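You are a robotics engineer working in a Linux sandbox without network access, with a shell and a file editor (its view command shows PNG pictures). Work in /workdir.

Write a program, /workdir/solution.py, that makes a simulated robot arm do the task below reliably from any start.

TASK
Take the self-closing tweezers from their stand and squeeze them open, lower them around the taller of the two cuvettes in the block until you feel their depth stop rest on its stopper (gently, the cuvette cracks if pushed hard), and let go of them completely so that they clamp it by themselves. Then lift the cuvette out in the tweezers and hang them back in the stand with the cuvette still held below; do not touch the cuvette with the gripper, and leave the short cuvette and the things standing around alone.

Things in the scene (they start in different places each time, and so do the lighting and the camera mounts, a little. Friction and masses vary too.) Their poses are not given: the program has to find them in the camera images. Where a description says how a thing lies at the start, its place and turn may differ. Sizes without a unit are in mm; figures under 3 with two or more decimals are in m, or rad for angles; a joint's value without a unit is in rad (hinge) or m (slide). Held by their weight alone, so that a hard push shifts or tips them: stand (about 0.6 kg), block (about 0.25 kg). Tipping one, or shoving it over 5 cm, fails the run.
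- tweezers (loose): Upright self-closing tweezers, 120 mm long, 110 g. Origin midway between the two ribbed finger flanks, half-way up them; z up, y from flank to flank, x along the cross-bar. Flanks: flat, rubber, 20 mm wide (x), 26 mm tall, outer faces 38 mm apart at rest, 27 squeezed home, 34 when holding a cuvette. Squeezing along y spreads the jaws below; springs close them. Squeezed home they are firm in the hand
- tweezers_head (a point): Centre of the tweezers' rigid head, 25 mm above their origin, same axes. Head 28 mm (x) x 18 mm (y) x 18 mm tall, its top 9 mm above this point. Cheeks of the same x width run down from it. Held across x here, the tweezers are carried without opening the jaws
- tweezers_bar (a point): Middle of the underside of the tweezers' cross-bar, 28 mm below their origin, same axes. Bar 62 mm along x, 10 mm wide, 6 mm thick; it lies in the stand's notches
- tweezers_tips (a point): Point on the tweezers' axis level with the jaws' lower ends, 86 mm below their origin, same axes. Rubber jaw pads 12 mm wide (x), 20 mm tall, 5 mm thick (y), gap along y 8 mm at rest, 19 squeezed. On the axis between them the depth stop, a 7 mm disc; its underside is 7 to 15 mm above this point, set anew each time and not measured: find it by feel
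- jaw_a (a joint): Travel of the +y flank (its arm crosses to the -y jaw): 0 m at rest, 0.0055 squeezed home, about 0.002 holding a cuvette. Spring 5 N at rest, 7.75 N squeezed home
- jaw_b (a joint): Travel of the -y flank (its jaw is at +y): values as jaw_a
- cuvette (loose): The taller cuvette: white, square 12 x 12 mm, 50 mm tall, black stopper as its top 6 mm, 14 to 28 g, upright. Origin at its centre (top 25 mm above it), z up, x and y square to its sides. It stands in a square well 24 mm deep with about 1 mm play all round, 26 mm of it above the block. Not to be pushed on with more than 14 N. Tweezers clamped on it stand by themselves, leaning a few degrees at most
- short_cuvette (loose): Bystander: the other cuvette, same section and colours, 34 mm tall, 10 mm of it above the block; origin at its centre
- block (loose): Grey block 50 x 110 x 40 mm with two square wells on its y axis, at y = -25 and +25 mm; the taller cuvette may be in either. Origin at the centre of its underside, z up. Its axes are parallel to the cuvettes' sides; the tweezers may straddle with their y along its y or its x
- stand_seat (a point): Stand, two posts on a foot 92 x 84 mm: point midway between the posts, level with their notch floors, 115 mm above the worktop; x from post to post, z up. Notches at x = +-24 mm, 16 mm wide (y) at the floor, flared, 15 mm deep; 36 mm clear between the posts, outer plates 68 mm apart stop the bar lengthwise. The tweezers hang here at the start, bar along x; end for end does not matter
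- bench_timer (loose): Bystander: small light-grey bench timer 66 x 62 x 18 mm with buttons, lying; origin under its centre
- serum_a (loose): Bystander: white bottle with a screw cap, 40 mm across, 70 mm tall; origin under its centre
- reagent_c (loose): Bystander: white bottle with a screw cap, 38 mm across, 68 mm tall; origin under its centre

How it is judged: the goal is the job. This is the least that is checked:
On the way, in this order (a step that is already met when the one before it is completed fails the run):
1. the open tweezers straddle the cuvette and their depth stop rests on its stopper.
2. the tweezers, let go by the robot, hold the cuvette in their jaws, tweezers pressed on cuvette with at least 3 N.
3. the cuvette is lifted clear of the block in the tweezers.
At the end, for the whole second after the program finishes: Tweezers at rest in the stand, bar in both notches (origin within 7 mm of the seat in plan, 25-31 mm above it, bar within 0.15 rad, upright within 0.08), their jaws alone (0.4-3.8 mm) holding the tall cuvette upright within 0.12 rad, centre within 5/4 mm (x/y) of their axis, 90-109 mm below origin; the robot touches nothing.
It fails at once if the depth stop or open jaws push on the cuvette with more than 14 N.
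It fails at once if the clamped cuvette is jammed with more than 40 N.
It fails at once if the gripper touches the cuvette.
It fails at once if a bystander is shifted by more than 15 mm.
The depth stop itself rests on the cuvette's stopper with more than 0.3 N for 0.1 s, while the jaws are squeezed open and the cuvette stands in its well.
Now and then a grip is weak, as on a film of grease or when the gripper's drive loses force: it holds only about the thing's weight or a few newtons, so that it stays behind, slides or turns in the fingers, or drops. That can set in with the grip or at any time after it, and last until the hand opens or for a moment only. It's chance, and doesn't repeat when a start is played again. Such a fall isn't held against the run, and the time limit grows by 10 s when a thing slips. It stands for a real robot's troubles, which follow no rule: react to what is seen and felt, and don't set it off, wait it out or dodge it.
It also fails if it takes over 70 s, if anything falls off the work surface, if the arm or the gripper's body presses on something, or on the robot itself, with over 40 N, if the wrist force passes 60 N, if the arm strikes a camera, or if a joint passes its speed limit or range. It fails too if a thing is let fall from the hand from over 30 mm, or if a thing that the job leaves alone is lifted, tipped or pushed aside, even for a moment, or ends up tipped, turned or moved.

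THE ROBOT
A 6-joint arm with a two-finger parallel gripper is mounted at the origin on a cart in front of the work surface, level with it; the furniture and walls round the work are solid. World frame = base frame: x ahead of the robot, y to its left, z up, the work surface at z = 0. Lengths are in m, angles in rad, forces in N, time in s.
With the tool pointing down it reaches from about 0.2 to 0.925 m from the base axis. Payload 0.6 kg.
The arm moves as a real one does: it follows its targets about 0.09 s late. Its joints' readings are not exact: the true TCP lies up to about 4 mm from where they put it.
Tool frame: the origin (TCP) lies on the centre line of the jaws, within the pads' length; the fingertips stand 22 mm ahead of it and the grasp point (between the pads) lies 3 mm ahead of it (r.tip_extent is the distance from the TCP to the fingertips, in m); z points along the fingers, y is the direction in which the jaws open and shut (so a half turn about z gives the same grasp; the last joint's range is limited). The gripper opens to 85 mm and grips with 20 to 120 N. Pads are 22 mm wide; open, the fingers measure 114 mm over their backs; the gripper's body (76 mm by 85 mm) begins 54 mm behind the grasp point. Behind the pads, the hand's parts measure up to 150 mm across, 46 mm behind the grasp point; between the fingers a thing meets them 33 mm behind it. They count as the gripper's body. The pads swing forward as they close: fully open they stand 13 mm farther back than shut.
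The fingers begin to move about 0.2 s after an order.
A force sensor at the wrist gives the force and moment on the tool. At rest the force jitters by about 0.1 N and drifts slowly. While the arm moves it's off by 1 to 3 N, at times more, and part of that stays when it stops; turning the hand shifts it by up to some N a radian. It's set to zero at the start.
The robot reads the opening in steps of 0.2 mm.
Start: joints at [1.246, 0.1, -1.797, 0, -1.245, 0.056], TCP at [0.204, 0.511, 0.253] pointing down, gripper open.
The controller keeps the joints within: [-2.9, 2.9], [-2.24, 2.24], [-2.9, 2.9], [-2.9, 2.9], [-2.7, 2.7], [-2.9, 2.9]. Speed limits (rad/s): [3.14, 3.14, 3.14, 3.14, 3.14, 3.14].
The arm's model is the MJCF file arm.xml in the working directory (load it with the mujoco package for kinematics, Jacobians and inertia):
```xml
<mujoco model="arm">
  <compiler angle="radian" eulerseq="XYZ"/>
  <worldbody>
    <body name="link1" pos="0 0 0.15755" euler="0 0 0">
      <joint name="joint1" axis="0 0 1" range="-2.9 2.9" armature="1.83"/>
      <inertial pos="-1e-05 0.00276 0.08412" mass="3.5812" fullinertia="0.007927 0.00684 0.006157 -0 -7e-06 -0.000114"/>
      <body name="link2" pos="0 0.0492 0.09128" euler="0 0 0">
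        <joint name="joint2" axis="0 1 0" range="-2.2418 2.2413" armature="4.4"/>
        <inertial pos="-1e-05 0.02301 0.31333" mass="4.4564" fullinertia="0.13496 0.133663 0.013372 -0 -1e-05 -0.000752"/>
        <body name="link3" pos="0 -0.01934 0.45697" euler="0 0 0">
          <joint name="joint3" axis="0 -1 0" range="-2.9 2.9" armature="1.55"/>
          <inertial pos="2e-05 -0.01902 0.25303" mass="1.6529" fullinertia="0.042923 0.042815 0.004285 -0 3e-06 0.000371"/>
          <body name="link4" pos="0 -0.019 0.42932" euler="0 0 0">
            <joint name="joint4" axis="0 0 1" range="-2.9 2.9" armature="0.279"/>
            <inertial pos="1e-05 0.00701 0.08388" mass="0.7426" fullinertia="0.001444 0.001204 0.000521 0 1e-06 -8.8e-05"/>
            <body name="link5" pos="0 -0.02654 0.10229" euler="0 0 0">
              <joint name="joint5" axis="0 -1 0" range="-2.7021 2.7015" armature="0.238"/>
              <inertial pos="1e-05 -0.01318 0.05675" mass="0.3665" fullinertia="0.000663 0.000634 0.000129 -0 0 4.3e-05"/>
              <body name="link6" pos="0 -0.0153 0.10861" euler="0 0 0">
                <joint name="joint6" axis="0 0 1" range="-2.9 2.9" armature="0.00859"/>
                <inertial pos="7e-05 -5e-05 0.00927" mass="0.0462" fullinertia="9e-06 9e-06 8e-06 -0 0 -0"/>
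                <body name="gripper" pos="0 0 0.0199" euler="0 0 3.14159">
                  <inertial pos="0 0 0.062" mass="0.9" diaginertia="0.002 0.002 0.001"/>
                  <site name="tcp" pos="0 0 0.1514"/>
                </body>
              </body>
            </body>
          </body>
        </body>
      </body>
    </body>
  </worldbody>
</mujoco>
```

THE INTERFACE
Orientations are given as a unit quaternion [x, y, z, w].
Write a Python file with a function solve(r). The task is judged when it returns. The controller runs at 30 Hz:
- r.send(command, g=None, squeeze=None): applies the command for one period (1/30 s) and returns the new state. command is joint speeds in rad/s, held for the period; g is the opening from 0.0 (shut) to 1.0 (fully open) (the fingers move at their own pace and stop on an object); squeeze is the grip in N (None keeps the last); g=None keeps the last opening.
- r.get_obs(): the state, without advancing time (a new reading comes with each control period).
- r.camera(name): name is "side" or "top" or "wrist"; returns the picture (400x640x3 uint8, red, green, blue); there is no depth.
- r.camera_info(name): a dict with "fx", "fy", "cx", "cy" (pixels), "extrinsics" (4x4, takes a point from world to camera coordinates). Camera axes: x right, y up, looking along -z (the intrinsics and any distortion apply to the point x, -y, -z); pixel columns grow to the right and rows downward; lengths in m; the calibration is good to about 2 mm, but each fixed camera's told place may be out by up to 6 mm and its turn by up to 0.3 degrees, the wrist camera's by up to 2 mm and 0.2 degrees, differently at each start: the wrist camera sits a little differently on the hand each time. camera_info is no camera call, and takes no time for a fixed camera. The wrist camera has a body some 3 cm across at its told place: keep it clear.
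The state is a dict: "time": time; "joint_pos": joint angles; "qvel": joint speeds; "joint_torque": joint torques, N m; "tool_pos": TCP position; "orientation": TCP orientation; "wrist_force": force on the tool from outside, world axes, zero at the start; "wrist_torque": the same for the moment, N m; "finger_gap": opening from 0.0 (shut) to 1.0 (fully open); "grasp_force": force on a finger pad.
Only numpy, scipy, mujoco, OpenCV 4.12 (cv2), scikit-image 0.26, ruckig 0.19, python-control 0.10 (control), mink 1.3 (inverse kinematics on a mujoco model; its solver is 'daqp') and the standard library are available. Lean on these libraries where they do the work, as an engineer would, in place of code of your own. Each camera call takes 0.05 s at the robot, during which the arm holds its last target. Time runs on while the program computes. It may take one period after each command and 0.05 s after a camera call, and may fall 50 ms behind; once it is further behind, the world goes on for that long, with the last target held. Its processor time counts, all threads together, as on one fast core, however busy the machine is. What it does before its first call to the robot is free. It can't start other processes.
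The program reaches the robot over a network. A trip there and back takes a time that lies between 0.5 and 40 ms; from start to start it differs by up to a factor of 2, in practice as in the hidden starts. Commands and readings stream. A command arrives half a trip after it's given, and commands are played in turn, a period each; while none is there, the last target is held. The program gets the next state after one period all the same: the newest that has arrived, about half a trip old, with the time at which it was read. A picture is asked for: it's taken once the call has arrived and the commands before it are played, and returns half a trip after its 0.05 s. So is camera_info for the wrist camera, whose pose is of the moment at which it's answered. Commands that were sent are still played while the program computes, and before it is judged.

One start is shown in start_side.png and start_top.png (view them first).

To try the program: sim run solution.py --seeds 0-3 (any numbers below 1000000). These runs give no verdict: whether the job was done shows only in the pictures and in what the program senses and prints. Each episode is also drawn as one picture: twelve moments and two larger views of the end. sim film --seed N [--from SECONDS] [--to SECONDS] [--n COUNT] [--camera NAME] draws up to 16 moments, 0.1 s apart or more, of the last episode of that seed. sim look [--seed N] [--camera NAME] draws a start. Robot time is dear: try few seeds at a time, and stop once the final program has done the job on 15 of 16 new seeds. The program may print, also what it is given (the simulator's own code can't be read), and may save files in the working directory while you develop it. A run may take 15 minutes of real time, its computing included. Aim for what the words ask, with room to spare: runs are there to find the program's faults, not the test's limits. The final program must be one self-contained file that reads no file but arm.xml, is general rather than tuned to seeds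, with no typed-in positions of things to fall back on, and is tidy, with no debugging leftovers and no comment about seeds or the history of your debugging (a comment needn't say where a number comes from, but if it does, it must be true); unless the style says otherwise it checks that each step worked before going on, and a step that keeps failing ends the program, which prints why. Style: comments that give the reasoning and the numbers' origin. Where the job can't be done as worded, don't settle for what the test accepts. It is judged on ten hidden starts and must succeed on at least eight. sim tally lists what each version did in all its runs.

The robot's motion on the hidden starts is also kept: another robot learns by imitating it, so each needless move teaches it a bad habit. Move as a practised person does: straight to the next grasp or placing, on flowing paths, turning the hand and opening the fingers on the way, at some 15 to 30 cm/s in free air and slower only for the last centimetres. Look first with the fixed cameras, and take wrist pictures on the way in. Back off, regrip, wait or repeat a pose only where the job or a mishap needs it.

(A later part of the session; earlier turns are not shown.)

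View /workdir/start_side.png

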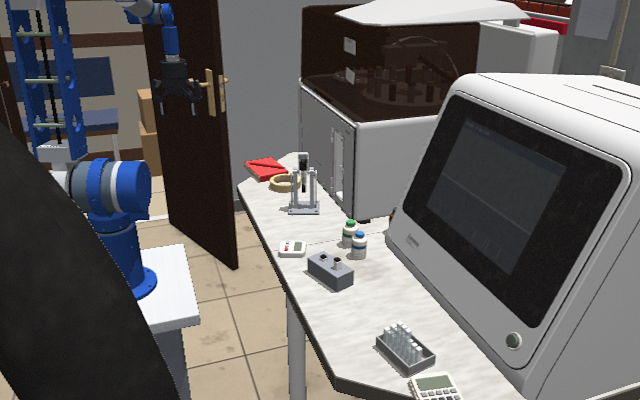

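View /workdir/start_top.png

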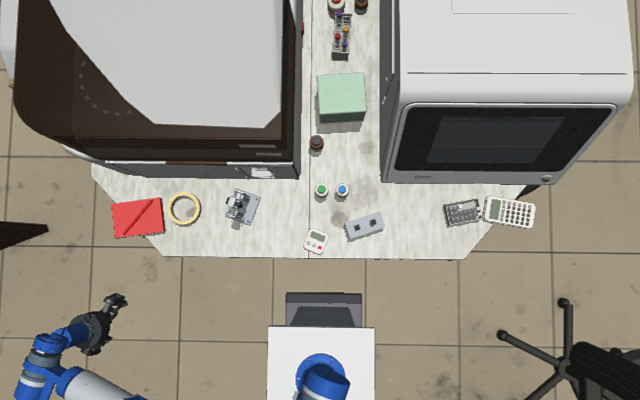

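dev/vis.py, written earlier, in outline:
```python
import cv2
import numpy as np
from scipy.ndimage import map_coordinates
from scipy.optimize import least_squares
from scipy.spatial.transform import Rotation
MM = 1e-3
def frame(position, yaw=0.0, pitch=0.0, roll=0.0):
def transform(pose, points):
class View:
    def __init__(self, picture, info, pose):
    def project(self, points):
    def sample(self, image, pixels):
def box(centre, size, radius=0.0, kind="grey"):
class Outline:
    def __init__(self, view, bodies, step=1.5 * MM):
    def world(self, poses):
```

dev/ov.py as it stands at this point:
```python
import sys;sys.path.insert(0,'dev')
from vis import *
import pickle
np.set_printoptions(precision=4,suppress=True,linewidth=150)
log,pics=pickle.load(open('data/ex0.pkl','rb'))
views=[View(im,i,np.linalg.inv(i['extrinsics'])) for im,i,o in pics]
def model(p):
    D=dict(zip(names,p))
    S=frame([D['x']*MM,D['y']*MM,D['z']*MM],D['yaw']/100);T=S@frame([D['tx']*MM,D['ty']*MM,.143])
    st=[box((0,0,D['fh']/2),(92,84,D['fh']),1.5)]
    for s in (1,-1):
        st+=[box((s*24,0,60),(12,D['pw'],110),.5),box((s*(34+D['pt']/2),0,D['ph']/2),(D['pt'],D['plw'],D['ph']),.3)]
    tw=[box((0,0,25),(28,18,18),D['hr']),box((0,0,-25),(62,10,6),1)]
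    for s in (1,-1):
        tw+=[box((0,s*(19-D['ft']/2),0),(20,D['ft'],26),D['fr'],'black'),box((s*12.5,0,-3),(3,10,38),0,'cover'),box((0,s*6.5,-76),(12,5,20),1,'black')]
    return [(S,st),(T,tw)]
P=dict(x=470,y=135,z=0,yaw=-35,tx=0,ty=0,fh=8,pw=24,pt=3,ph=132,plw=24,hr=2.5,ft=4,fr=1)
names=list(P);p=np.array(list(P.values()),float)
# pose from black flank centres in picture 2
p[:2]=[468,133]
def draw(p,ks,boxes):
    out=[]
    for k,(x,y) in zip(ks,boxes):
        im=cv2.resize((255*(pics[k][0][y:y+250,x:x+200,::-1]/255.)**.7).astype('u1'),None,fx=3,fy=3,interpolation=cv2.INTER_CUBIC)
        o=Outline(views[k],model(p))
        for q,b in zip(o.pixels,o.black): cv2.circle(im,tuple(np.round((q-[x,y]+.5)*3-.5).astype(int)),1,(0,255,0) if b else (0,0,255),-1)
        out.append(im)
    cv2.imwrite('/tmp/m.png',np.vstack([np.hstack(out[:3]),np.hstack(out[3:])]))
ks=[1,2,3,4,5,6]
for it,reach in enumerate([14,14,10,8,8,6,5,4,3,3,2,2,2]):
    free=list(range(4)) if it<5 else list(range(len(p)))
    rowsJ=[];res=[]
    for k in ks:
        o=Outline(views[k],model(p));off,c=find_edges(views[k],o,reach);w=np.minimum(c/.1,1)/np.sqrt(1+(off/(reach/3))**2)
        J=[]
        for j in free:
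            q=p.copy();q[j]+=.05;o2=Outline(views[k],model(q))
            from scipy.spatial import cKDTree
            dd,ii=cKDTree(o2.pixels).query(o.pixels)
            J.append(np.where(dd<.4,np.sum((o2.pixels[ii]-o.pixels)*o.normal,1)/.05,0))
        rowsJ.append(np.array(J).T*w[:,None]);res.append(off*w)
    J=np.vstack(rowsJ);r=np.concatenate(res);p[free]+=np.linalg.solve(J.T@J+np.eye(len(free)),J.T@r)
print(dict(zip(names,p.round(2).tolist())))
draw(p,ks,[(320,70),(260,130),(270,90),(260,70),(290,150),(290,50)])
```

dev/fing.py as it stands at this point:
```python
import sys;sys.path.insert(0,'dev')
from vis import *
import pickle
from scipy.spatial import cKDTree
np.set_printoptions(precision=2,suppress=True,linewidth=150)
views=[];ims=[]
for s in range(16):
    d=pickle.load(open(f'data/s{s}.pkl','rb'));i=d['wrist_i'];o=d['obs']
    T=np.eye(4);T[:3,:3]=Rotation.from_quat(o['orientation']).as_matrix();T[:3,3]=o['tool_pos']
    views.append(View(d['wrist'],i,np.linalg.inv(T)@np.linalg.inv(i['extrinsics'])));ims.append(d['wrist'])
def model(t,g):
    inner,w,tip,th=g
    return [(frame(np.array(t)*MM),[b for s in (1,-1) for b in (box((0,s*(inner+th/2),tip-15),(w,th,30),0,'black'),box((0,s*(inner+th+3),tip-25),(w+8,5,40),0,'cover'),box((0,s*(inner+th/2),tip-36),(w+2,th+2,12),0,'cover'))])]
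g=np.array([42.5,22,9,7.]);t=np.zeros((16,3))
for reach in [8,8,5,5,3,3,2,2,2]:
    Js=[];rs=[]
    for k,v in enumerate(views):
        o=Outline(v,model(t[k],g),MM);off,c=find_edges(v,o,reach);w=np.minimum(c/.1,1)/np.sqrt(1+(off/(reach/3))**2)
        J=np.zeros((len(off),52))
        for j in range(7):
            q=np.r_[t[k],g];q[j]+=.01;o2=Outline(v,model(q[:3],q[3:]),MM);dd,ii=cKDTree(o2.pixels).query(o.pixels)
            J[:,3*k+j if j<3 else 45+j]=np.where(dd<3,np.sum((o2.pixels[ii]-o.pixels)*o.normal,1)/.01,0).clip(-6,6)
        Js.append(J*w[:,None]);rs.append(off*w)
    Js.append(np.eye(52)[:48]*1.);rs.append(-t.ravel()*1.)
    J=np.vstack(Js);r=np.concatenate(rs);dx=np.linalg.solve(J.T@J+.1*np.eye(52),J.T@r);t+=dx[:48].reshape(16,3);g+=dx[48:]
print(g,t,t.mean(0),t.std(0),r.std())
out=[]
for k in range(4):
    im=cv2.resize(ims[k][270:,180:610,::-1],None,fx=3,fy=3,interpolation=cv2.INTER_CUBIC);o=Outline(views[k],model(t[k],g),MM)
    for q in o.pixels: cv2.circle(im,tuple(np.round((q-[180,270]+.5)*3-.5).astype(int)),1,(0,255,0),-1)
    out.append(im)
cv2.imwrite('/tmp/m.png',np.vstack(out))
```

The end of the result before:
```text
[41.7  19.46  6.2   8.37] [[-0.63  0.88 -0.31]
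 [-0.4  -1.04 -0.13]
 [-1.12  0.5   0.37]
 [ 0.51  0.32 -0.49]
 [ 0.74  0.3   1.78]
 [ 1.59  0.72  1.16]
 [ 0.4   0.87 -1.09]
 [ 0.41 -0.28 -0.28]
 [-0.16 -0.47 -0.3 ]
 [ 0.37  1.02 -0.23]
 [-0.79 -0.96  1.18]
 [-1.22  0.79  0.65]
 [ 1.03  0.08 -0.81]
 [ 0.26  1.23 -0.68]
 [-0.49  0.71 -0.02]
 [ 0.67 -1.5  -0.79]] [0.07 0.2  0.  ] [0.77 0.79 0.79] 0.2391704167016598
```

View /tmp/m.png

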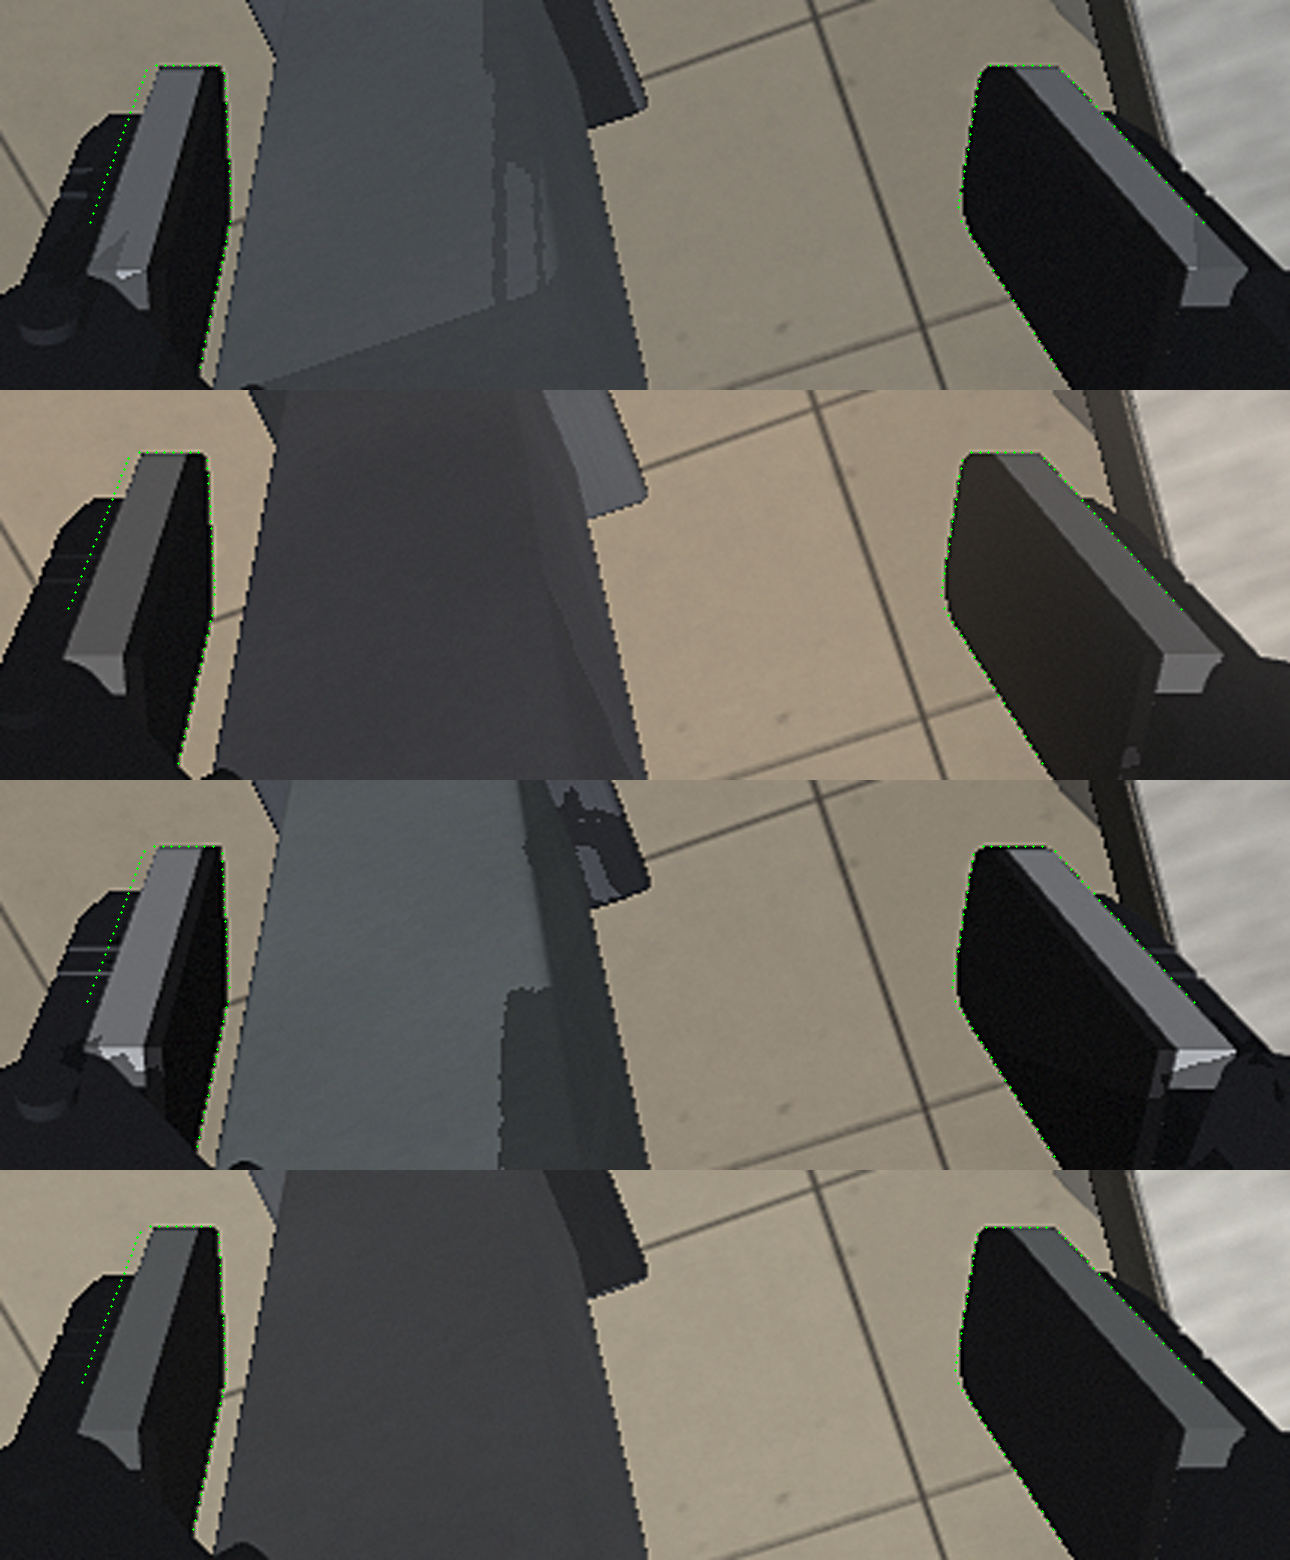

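```bash
cd /workdir; python - <<'E'
s=open('dev/ov.py').read()
s=s.replace("views=[View(im,i,np.linalg.inv(i['extrinsics'])) for im,i,o in pics]","""views=[]
for im,i,o in pics:
    C=np.linalg.inv(i['extrinsics']);C[:3,3]-=Rotation.from_quat(o['orientation']).apply([-.63e-3,.88e-3,-.31e-3]);views.append(View(im,i,C))""")
s=s.replace("ph=132","ph=128").replace("plw=24","plw=22").replace("p[:2]=[468,133]","p[:4]=[465,129,2,-37.8]")
s=s.replace("[14,14,10,8,8,6,5,4,3,3,2,2,2]","[8,8,6,6,5,5,5,4,4,4,3,3,3,3,2,2,2]")
s=s.replace("fr=1)","fr=1.5,px=34,fw=92,fd=84,frr=2,hw=28,hd=18,fx=20,tz=143)").replace("(34+D","(D['px']+D").replace("(92,84,D['fh']),1.5","(D['fw'],D['fd'],D['fh']),D['frr']").replace("(28,18,18)","(D['hw'],D['hd'],18)").replace("(20,D['ft']","(D['fx'],D['ft']").replace(",.143]",",D['tz']*MM]")
open('dev/ov.py','w').write(s)
E
python dev/ov.py
cat > dev/top.py <<'E'
import sys;sys.path.insert(0,'dev')
from vis import *
import pickle,time
CELL=2.5*MM
def plan_view(view,z):
    x,y=np.meshgrid(np.arange(.33,.66,CELL),np.arange(-.42,.42,CELL),indexing='ij')
    pts=np.stack([x,y,np.full_like(x,z)],-1)
    return np.log(cv2.remap(view.grey,view.project(pts).astype('f4'),None,cv2.INTER_LINEAR)+20),pts
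def search(view,z,size,yaws,spots):
    plan,pts=plan_view(view,z)
    g=cv2.Sobel(plan,cv2.CV_32F,0,1)/8+1j*cv2.Sobel(plan,cv2.CV_32F,1,0)/8
    e=g*g/(abs(g)**2+.03**2)
    er,ei=e.real.astype('f4'),e.imag.astype('f4')
    dark=cv2.morphologyEx(plan,cv2.MORPH_BLACKHAT,np.ones((11,11),'u1'))
    a,b=np.mgrid[-26:27,-26:27]*CELL
    res=[]
    for yaw in yaws:
        c,s=np.cos(yaw),np.sin(yaw);u,v=abs(a*c+b*s)-size[0]/2,abs(b*c-a*s)-size[1]/2
        k1=np.exp(-(u/CELL)**2)*(v<0);k2=np.exp(-(v/CELL)**2)*(u<0)
        k=((k1/k1.sum()-k2/k2.sum())/2).astype('f4')
        sc=cv2.filter2D(er*np.float32(np.cos(2*yaw))+ei*np.float32(np.sin(2*yaw)),-1,k)
        res.append(sc)
    res=np.array(res);out=[]
    for n in range(3):
        k,i,j=np.unravel_index(res.argmax(),res.shape);out.append(np.r_[pts[i,j,:2],yaws[k],res[k,i,j]])
        res[:,max(i-12,0):i+12,max(j-12,0):j+12]=-1
    return np.array(out)
np.set_printoptions(precision=3,suppress=True,linewidth=200)
for s in list(range(16))+[19]:
    d=pickle.load(open(f'data/s{s}.pkl','rb'));v=View(d['top'],d['top_i'],np.linalg.inv(d['top_i']['extrinsics']))
    t=time.time();yaws=np.radians(np.arange(-90,90,5))
    print(s,search(v,.006,(.092,.084),yaws,0).ravel(),'|',search(v,.04,(.05,.11),yaws,0).ravel(),round(time.time()-t,2))
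E
python dev/top.py
```

View /tmp/m.png

```text
{'x': 465.73, 'y': 129.34, 'z': -0.39, 'yaw': -37.66, 'tx': -0.26, 'ty': -0.28, 'fh': 10.85, 'pw': 24.92, 'pt': 2.85, 'ph': 129.26, 'plw': 21.56, 'hr': 2.8, 'ft': 4.13, 'fr': 1.71, 'px': 33.7, 'fw': 91.68, 'fd': 83.06, 'frr': 2.58, 'hw': 27.95, 'hd': 17.97, 'fx': 20.06, 'tz': 145.29}
0 [ 0.468  0.133 -0.349  0.696  0.408  0.003  0.     0.541  0.505  0.418  0.     0.424] | [ 0.445 -0.247  0.087  0.727  0.388  0.098  0.     0.473  0.388 -0.012  0.     0.471] 0.2
1 [ 0.658 -0.262 -1.571  0.633  0.503 -0.172  0.349  0.611  0.633  0.123 -1.571  0.465] | [ 0.448  0.16  -0.175  0.646  0.655  0.148  0.     0.533  0.33  -0.05   0.     0.53 ] 0.2
2 [ 0.475  0.16  -0.349  0.585  0.635 -0.262  0.     0.399  0.5    0.408 -1.571  0.397] | [ 0.553 -0.13  -0.087  0.6    0.638 -0.237  1.484  0.447  0.623  0.273  0.     0.44 ] 0.2
3 [ 0.505 -0.175  0.087  0.529  0.638  0.113 -1.571  0.456  0.65  -0.272 -1.571  0.41 ] | [0.33  0.37  0.    0.55  0.33  0.093 0.    0.511 0.33  0.195 0.    0.488] 0.2
4 [ 0.513  0.195 -0.349  0.685  0.658 -0.27  -1.571  0.682  0.633  0.115  0.     0.479] | [ 0.658  0.143  0.     0.58   0.658 -0.367  0.     0.572  0.488 -0.105  0.     0.566] 0.19
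5 [ 0.495 -0.252 -0.175  0.67   0.635  0.115 -1.571  0.491  0.403 -0.005  0.     0.479] | [ 0.455  0.16  -0.524  0.658  0.33   0.103  0.     0.568  0.33  -0.167  0.     0.544] 0.2
6 [ 0.443  0.193 -0.087  0.581  0.635  0.113 -1.571  0.455  0.498  0.418  0.     0.416] | [ 0.438 -0.21  -0.087  0.61   0.33   0.373  0.     0.535  0.638 -0.242 -1.571  0.497] 0.2
7 [ 0.443 -0.08  -0.262  0.664  0.638  0.118 -1.571  0.481  0.498  0.418  0.     0.39 ] | [ 0.458  0.178  0.     0.748  0.638 -0.245 -1.571  0.476  0.488 -0.42   0.     0.472] 0.2
8 [ 0.428  0.248  0.175  0.573  0.398 -0.01  -1.571  0.49   0.635  0.115 -1.571  0.486] | [ 0.438 -0.222 -0.087  0.619  0.33   0.095  0.     0.574  0.33   0.205  0.     0.553] 0.21
9 [ 0.493 -0.132  0.262  0.486  0.638 -0.237 -0.087  0.456  0.408 -0.007 -1.571  0.444] | [ 0.45   0.205  0.349  0.567  0.658 -0.27   0.     0.509  0.62   0.128  0.     0.455] 0.2
10 [ 0.495  0.143 -0.262  0.671  0.635  0.12  -1.571  0.443  0.65  -0.267 -1.571  0.415] | [ 0.395 -0.317  0.     0.632  0.648 -0.362  0.     0.459  0.615  0.128  0.     0.436] 0.21
11 [ 0.46   0.125 -0.349  0.702  0.658 -0.27  -1.571  0.616  0.475 -0.42  -1.571  0.531] | [ 0.415 -0.21  -0.524  0.56   0.46  -0.42   0.087  0.491  0.495 -0.415  0.175  0.456] 0.21
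12 [ 0.508 -0.122 -0.262  0.666  0.635  0.12  -1.571  0.454  0.65  -0.262 -1.571  0.385] | [ 0.418  0.205 -0.436  0.736  0.648 -0.36   0.     0.439  0.333 -0.057  0.     0.431] 0.21
13 [ 0.468 -0.162 -0.175  0.617  0.405 -0.007 -1.571  0.419  0.405  0.093 -1.571  0.37 ] | [ 0.488  0.128 -0.524  0.57   0.485 -0.42   0.     0.493  0.64  -0.237  1.484  0.451] 0.19
14 [ 0.5   -0.07   0.349  0.49   0.398 -0.005 -1.571  0.483  0.608  0.12  -1.484  0.475] | [0.533 0.113 0.087 0.651 0.33  0.103 0.    0.521 0.33  0.203 0.    0.498] 0.18
15 [ 0.425  0.12  -0.349  0.683  0.635  0.12  -1.571  0.465  0.398 -0.007 -1.571  0.418] | [ 0.415 -0.24  -0.175  0.586  0.33   0.2    0.     0.556  0.33   0.368  0.     0.551] 0.19
19 [ 0.525 -0.085 -0.349  0.527  0.638 -0.237 -0.087  0.42   0.408  0.023  0.     0.384] | [ 0.453  0.293  0.087  0.701  0.538  0.26  -1.571  0.432  0.64  -0.232 -1.571  0.428] 0.18
```

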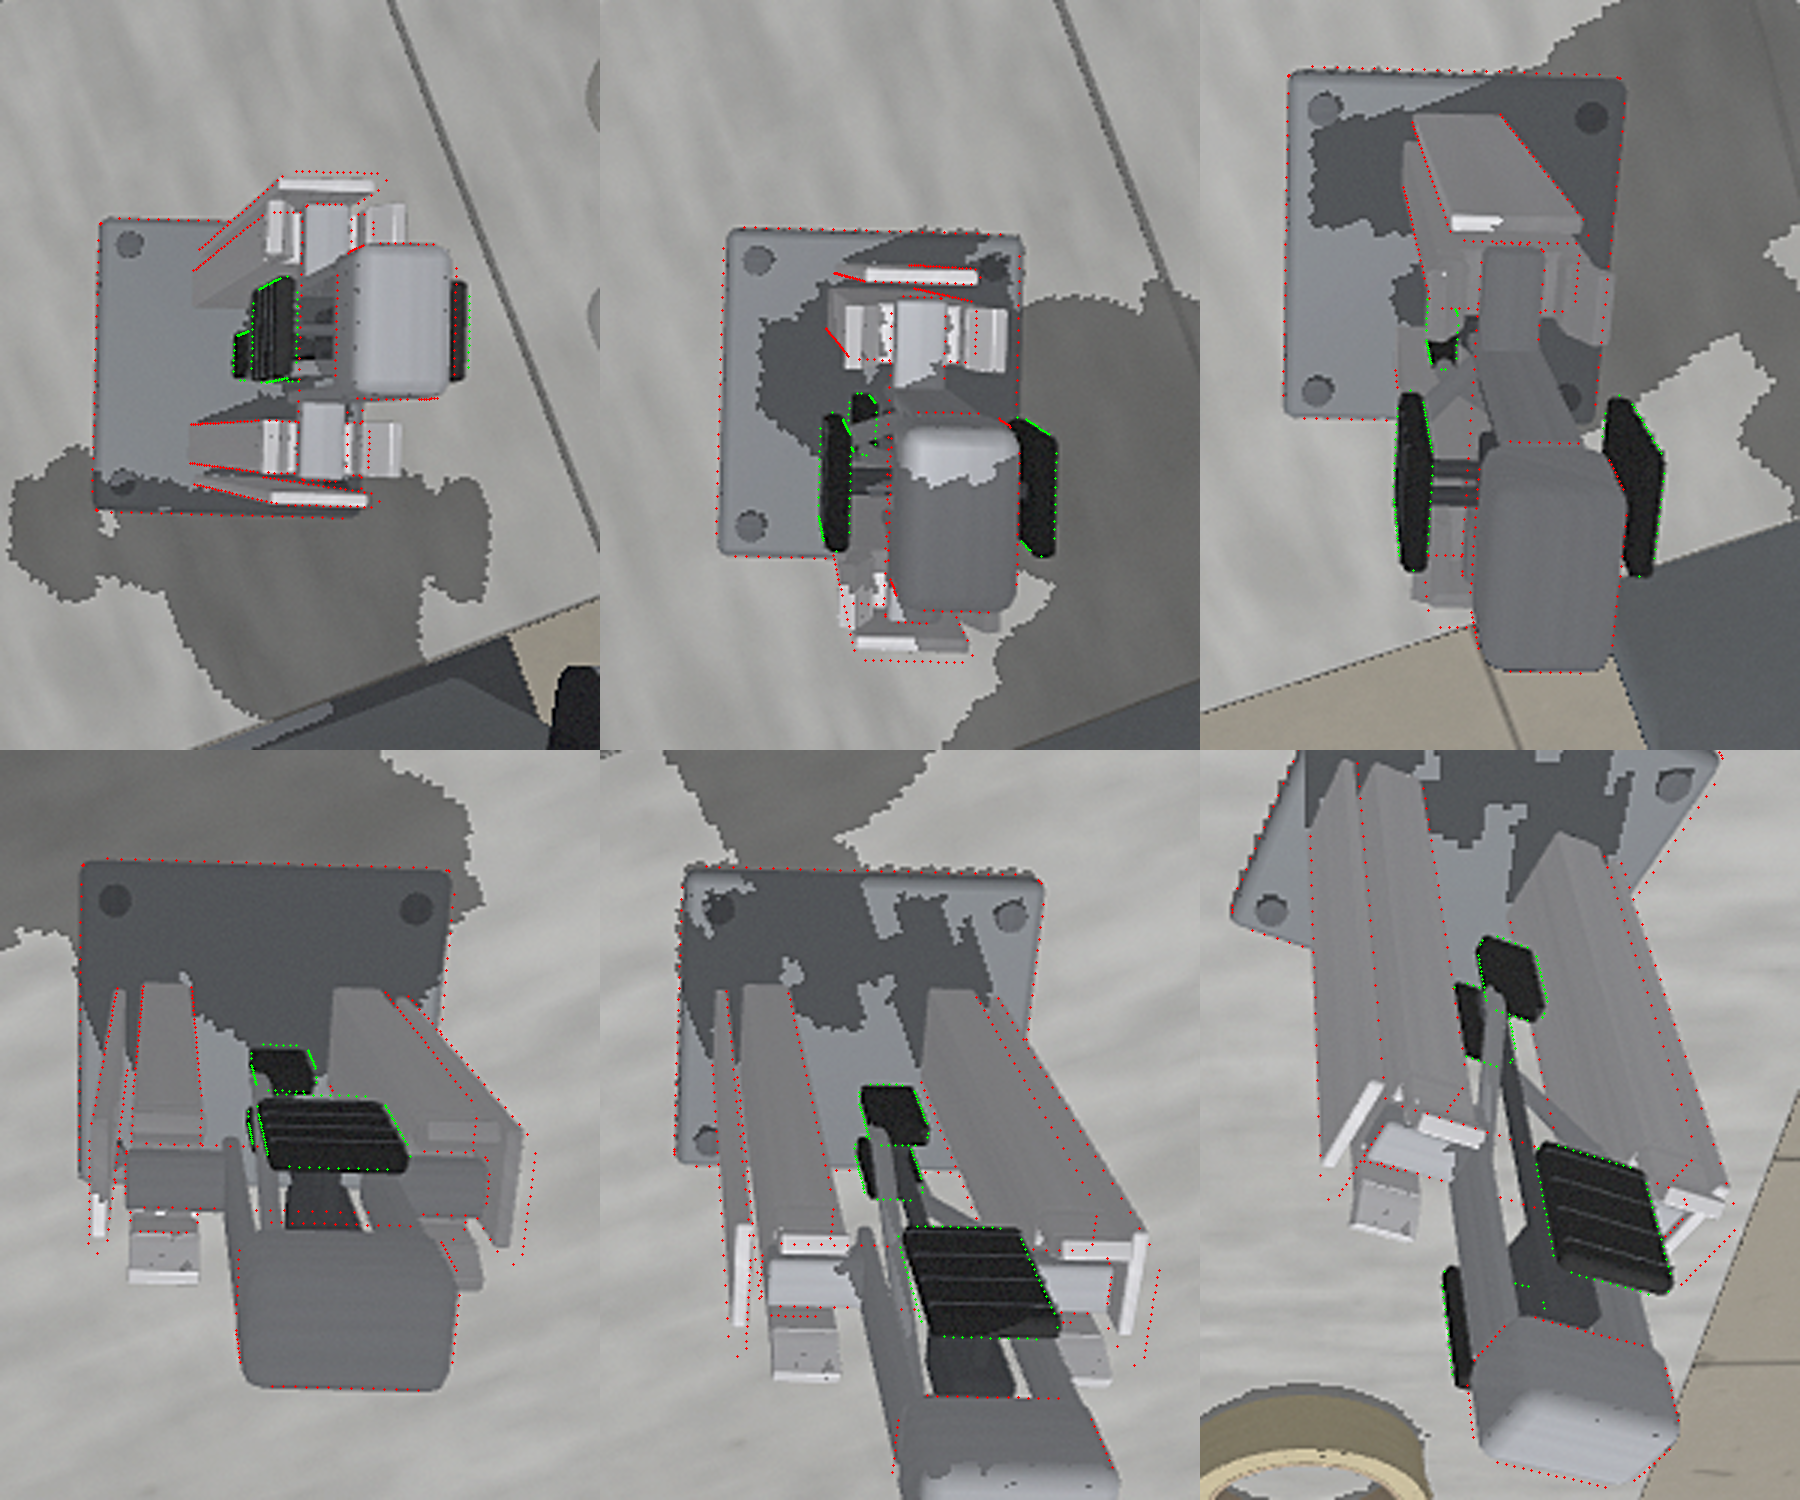

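```bash
cd /workdir; sed -i 's/ph=128/ph=123/' dev/ov.py; cat >> dev/ov.py <<'E'
# per-view pose + shared dims
pp={k:p[:4].copy() for k in ks};p[names.index('tz')]=143;p[names.index('ph')]=123
free=[i for i in range(4,len(p)) if names[i] not in('tz','hw','hd','fx','fw','fd','px')]
for n,v in dict(hw=28,hd=18,fx=20,fw=92,fd=84,px=34).items(): p[names.index(n)]=v
for reach in [5,5,4,4,3,3,3,2,2,2,2]:
    rowsJ=[];res=[]
    for n,k in enumerate(ks):
        p[:4]=pp[k]
        o=Outline(views[k],model(p));off,c=find_edges(views[k],o,reach);w=np.minimum(c/.1,1)/np.sqrt(1+(off/(reach/3))**2)
        J=np.zeros((len(off),24+len(free)))
        for m,j in enumerate(list(range(4))+free):
            q=p.copy();q[j]+=.05;o2=Outline(views[k],model(q))
            dd,ii=cKDTree(o2.pixels).query(o.pixels)
            J[:,4*n+m if m<4 else 20+m]=np.where(dd<.4,np.sum((o2.pixels[ii]-o.pixels)*o.normal,1)/.05,0)
        rowsJ.append(J*w[:,None]);res.append(off*w)
    J=np.vstack(rowsJ);r=np.concatenate(res);dx=np.linalg.solve(J.T@J+.1*np.eye(J.shape[1]),J.T@r);p[free]+=dx[24:]
    for n,k in enumerate(ks): pp[k]+=dx[4*n:4*n+4]
print(dict(zip(names,p.round(2).tolist())),r.std());print(np.array(list(pp.values())))
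E
python dev/ov.py
```

```text
{'x': 465.7, 'y': 129.4, 'z': -0.43, 'yaw': -37.7, 'tx': -0.2, 'ty': -0.32, 'fh': 10.74, 'pw': 24.77, 'pt': 3.15, 'ph': 121.01, 'plw': 21.39, 'hr': 2.71, 'ft': 4.12, 'fr': 1.69, 'px': 33.6, 'fw': 91.7, 'fd': 83.04, 'frr': 2.49, 'hw': 27.91, 'hd': 17.95, 'fx': 20.05, 'tz': 145.33}
{'x': 465.45, 'y': 130.23, 'z': 0.77, 'yaw': -37.73, 'tx': -0.21, 'ty': -0.19, 'fh': 5.4, 'pw': 24.99, 'pt': 2.92, 'ph': 118.75, 'plw': 21.68, 'hr': 3.2, 'ft': 3.89, 'fr': 1.3, 'px': 34.0, 'fw': 92.0, 'fd': 84.0, 'frr': 0.51, 'hw': 28.0, 'hd': 18.0, 'fx': 20.0, 'tz': 143.0} 0.30548860982675347
[[465.83   129.2877   0.195  -37.9418]
 [464.9413 129.0433   0.2959 -38.1475]
 [464.9415 129.3039   1.1658 -37.6542]
 [466.1617 130.0727   1.4128 -37.6907]
 [465.1977 130.2121   0.8252 -37.5656]
 [465.3993 130.3786   0.658  -37.7374]]
```

```bash
cd /workdir; rm -f explore.py cap.py; cat > dev/head.py <<'E'
"""Move the tall cuvette from its block to the stand, held in the self-closing tweezers."""

from collections import deque

import cv2
import mink
import mujoco
import numpy as np
from ruckig import InputParameter, Ruckig, Trajectory
from scipy.ndimage import map_coordinates
from scipy.optimize import brentq, least_squares
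from scipy.spatial.transform import Rotation

MM = 1e-3
PERIOD = 1 / 30
UP = np.array([0.0, 0.0, 1.0])


class Failure(Exception):
    """A step did not work."""


class Slip(Failure):
    """The fingers no longer hold the tweezers as they took them."""


E
python - <<'E'
s=open('dev/vis.py').read()
body=s[s.index('def frame'):]
main='''

def fit(view, model, guess, spread, reaches=(6, 4, 2, 2)):
    """Fit model(parameters) to the picture's edges; spread is how far the guess may be out.
    Returns the parameters and the share of the black outline that lies on an edge."""
    guess, spread = np.array(guess, float), np.array(spread, float)
    scaled = np.zeros(len(guess))
    for reach in reaches:
        outline = Outline(view, model(guess + scaled * spread))
        offset, contrast = find_edges(view, outline, reach)
        # Neighbouring points see much the same pixels, so each counts for less than one.
        weight = 0.7 * np.minimum(contrast / 0.12, 1)

        def residuals(x):
            poses = [pose for pose, _ in model(guess + x * spread)]
            moved = np.sum((view.project(outline.world(poses)) - outline.pixels) * outline.normal, axis=1)
            # Cauchy loss on the edges only: shadows give false edges.
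            error = (moved - offset) / (reach / 4)
            return np.r_[weight * np.sign(error) * np.sqrt(np.log1p(error ** 2)), x]

        scaled = least_squares(residuals, scaled, max_nfev=3).x
    outline = Outline(view, model(guess + scaled * spread))
    offset, contrast = find_edges(view, outline, 3)
    on_edge = (np.abs(offset) < 1.2) & (contrast > np.where(outline.black, 0.1, 0.025))
    return guess + scaled * spread, np.mean(on_edge) if len(on_edge) >= 10 else 0.0


def search(view, model, guess, shifts, variants):
    """Coarse search before a fit: the best of the variants of the guess, each tried with its
    first two parameters changed by up to shifts."""
    smooth = cv2.GaussianBlur(np.log(view.grey + 20), (0, 0), 1.5)
    gradient = cv2.Sobel(smooth, cv2.CV_32F, 1, 0) / 8, cv2.Sobel(smooth, cv2.CV_32F, 0, 1) / 8
    steps = np.linspace(-1, 1, 23)
    grid = np.stack(np.meshgrid(steps, steps), axis=-1).reshape(-1, 2) * shifts
    best = []
    for variant in variants:
        start = np.add(guess, variant)
        outline = Outline(view, model(start), step=3 * MM)
        moves = [view.project(outline.world([pose for pose, _ in model(start + MM * unit)])) - outline.pixels
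                 for unit in np.eye(len(start))[:2]]
        pixels = (outline.pixels + np.tensordot(grid / MM, moves, 1)).astype(np.float32)
        slope = sum(cv2.remap(g, pixels, None, cv2.INTER_LINEAR) * n for g, n in zip(gradient, outline.normal.T))
        score = np.where(outline.black, 2 * np.tanh(slope / 0.1), np.tanh(np.abs(slope) / 0.04)).mean(axis=1)
        start[:2] += grid[score.argmax()]
        best.append((score.max(), start))
    return max(best, key=lambda item: item[0])[1]


# Sizes from the task's text; edge radii, thicknesses and the stand's posts from close-up pictures.
HANGING_HEIGHT = 0.143   # the tweezers' origin in the stand: seat 115 + 28 mm
TIPS_BELOW = 0.086
CUVETTE_TOP = 0.066      # block 40 + 26 mm
SQUEEZED, CLAMPING = 5.5 * MM, 2 * MM   # travel of each flank

TWEEZERS = [box((0, 0, 25), (28, 18, 18), 3), box((0, 0, -25), (62, 10, 6), 1),
            box((0, 0, -3), (28, 10, 38), kind="cover"), box((0, 0, -47), (14, 14, 38), kind="cover")]
STAND = [box((0, 0, 3), (92, 84, 6), 1),
         box((27.5, 0, 57), (19, 25, 114), kind="cover"), box((-27.5, 0, 57), (19, 25, 114), kind="cover")]


def tweezers_bodies(pose, travel):
    sides = [(pose @ frame((0, -s * travel, 0)),
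              [box((0, 17 * s, 0), (20, 4, 26), 1.3, "black"), box((0, -6.5 * s, -76), (12, 5, 20), 1, "black")])
             for s in (1, -1)]
    return [(pose, TWEEZERS)] + sides


def finger_bodies(hand, gap):
    """The fingers as things that hide the view; hand is the pose of the shut fingertips."""
    back = 13 * (gap / 0.085) ** 2
    return [(hand, [part for s in (1, -1) for part in (
        box((0, s * (gap / MM / 2 + 4), -back - 19), (24, 9, 38), kind="cover"),
        box((0, s * (gap / MM / 2 + 14), -back - 38), (24, 22, 44), kind="cover"),
        box((0, s * (gap / MM / 2 + 12), -back - 58), (42, 34, 40), kind="cover"))])]


def calibrate_mount(picture, info, told):
    """The wrist camera's pose in the hand, its place corrected by where it sees the open pads.
    The pads' outline is the mean of that seen in pictures from many starts."""
    pads = [part for s in (1, -1) for part in (
        box((0, 44.2 * s, -30.8), (19.5, 5, 30), kind="black"),
        box((0, 48 * s, -30), (24, 4, 34), kind="cover"), box((0, 45 * s, -52), (22, 10, 12), kind="cover"))]
    shift, support = fit(View(picture, info, told), lambda p: [(frame(p), pads)], np.zeros(3), [MM] * 3, (8, 4, 2))
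    return frame(-shift) @ told if support > 0.6 else told


def find_on_bench(view, height, size, yaws, spots):
    """(x, y, yaw) of the rectangle with that size and height that has dark spots (x, y, z) on it."""
    cell = 2.5 * MM
    x, y = np.meshgrid(np.arange(0.33, 0.64, cell), np.arange(-0.42, 0.42, cell), indexing="ij")

    def plan(z):
        pixels = view.project(np.stack([x, y, np.full_like(x, z)], axis=-1)).astype(np.float32)
        return np.log(cv2.remap(view.grey, pixels, None, cv2.INTER_LINEAR) + 20)

    image = plan(height)
    gx, gy = cv2.Sobel(image, cv2.CV_32F, 0, 1) / 8, cv2.Sobel(image, cv2.CV_32F, 1, 0) / 8
    # With the gradient's angle doubled an edge counts whichever side is darker, and clutter cancels.
    norm = gx ** 2 + gy ** 2 + 0.03 ** 2
    cos2, sin2 = (gx ** 2 - gy ** 2) / norm, 2 * gx * gy / norm
    dark = cv2.morphologyEx(plan(spots[0][2]), cv2.MORPH_BLACKHAT, np.ones((11, 11), np.uint8))
    dark = np.minimum(cv2.dilate(dark, np.ones((3, 3), np.uint8)), 0.6)
    a, b = np.mgrid[-26:27, -26:27] * cell
    scores = []
    for yaw in yaws:
        c, s = float(np.cos(yaw)), float(np.sin(yaw))
        u, v = np.abs(a * c + b * s) - size[0] / 2, np.abs(b * c - a * s) - size[1] / 2
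        across, along = np.exp(-(u / cell) ** 2) * (v < 0), np.exp(-(v / cell) ** 2) * (u < 0)
        kernel = (across / across.sum() - along / along.sum()) / 2
        edges = cv2.filter2D(cos2 * (c * c - s * s) + sin2 * (2 * s * c), -1, kernel, borderType=cv2.BORDER_CONSTANT)
        darkness = [np.roll(dark, (-round((p * c - q * s) / cell), -round((p * s + q * c) / cell)), axis=(0, 1))
                    for p, q, _ in spots]
        scores.append(edges + 0.6 * np.min(darkness, axis=0))
    scores = np.array(scores) * ((x > 0.37) & (x < 0.58) & (np.abs(y) < 0.38))
    k, i, j = np.unravel_index(scores.argmax(), scores.shape)
    find_on_bench.scores = scores
    return np.array([x[i, j], y[i, j], yaws[k]])
'''
open('dev/v2.py','w').write(open('dev/head.py').read()+body+main)
E
cat > dev/t1.py <<'E'
import sys;sys.path.insert(0,'dev')
from v2 import *
import pickle,time
np.set_printoptions(precision=3,suppress=True,linewidth=200)
def margin():
    res=find_on_bench.scores.copy();out=[]
    for n in range(2):
        k,i,j=np.unravel_index(res.argmax(),res.shape);out.append(res[k,i,j]);res[:,max(i-8,0):i+8,max(j-8,0):j+8]=-1
    return np.r_[out,.33+i*.0025,-.42+j*.0025]
for s in list(range(16))+[19]:
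    d=pickle.load(open(f'data/s{s}.pkl','rb'));v=View(d['top'],d['top_i'],np.linalg.inv(d['top_i']['extrinsics']))
    t=time.time();yaws=np.radians(np.arange(-45,46,5))
    a=find_on_bench(v,.006,(.092,.084),yaws,[(0,.017,.143),(0,-.017,.143)]);ma=margin()
    b=find_on_bench(v,.04,(.05,.11),np.radians(np.arange(-90,90,5)),[(0,.025,.058),(0,-.025,.058)]);mb=margin();t1=time.time()
    o=d['obs'];T=np.eye(4);T[:3,:3]=Rotation.from_quat(o['orientation']).as_matrix();T[:3,3]=o['tool_pos'];T=T@frame((0,0,.022))
    told=np.linalg.inv(T)@np.linalg.inv(d['wrist_i']['extrinsics'])
    m=calibrate_mount(d['wrist'],d['wrist_i'],told)
    print(s,a,ma,b,mb,round(t1-t,2),(told-m)[:3,3]/MM,round(time.time()-t1,3))
E
OMP_NUM_THREADS=1 python dev/t1.py
```

```text
0 [ 0.468  0.133 -0.349] [ 1.056  0.699  0.408 -0.005] [ 0.445 -0.247  0.087] [1.087 0.575 0.468 0.11 ] 0.18 [-0.622  0.88  -0.308] 0.012
1 [ 0.503 -0.172  0.349] [ 0.971  0.499  0.493 -0.152] [ 0.448  0.16  -0.175] [ 1.006  0.507  0.503 -0.147] 0.18 [-0.375 -1.039 -0.137] 0.012
2 [ 0.475  0.16  -0.349] [0.945 0.676 0.47  0.138] [ 0.553 -0.13  -0.087] [0.96  0.664 0.485 0.092] 0.17 [-1.127  0.478  0.339] 0.014
3 [ 0.505 -0.175  0.087] [ 0.889  0.451  0.44  -0.03 ] [ 0.485  0.223 -0.262] [ 0.843  0.584  0.51  -0.157] 0.17 [ 0.52   0.318 -0.502] 0.012
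4 [ 0.513  0.195 -0.349] [1.045 0.52  0.545 0.183] [ 0.488 -0.105  0.   ] [0.926 0.662 0.53  0.208] 0.18 [0.727 0.306 1.79 ] 0.013
5 [ 0.495 -0.252 -0.175] [ 1.03   0.559  0.403 -0.005] [ 0.455  0.16  -0.524] [ 1.018  0.697  0.512 -0.265] 0.17 [1.583 0.712 1.143] 0.012
6 [ 0.443  0.193 -0.087] [0.941 0.536 0.405 0.193] [ 0.438 -0.21  -0.087] [0.955 0.505 0.458 0.198] 0.17 [ 0.422  0.87  -1.08 ] 0.012
7 [ 0.443 -0.08  -0.262] [ 1.024  0.476  0.45  -0.06 ] [0.458 0.178 0.   ] [ 1.108  0.544  0.42  -0.102] 0.16 [ 0.422 -0.279 -0.277] 0.011
8 [0.428 0.248 0.175] [0.933 0.513 0.403 0.235] [ 0.438 -0.222 -0.087] [0.979 0.691 0.443 0.26 ] 0.16 [-0.132 -0.479 -0.322] 0.013
9 [ 0.493 -0.132  0.262] [0.846 0.51  0.455 0.   ] [0.45  0.205 0.349] [ 0.927  0.534  0.495 -0.117] 0.16 [ 0.367  1.008 -0.246] 0.012
10 [ 0.495  0.143 -0.262] [1.031 0.513 0.42  0.008] [ 0.395 -0.317  0.   ] [ 0.992  0.528  0.398 -0.275] 0.17 [-0.756 -0.956  1.166] 0.013
11 [ 0.46   0.125 -0.349] [ 1.062  0.603  0.42  -0.012] [ 0.415 -0.21  -0.524] [0.92  0.56  0.475 0.138] 0.16 [-1.229  0.779  0.628] 0.011
12 [ 0.508 -0.122 -0.262] [ 1.026  0.438  0.528 -0.128] [ 0.418  0.205 -0.436] [ 1.096  0.524  0.498 -0.117] 0.16 [ 1.048  0.074 -0.852] 0.011
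13 [ 0.468 -0.162 -0.175] [ 0.977  0.476  0.408 -0.032] [ 0.488  0.128 -0.524] [ 0.88   0.57   0.478 -0.145] 0.16 [ 0.257  1.22  -0.677] 0.01
14 [ 0.5   -0.07   0.349] [0.85  0.518 0.415 0.013] [0.533 0.113 0.087] [ 1.011  0.622  0.503 -0.047] 0.16 [-0.472  0.702 -0.047] 0.01
15 [ 0.425  0.12  -0.349] [1.043 0.536 0.4   0.13 ] [ 0.415 -0.24  -0.175] [0.914 0.618 0.42  0.135] 0.15 [ 0.674 -1.504 -0.816] 0.01
19 [ 0.525 -0.085 -0.349] [0.887 0.552 0.408 0.025] [0.453 0.293 0.087] [ 1.032  0.506  0.547 -0.102] 0.15 [-0.245 -0.795  0.184] 0.011
```

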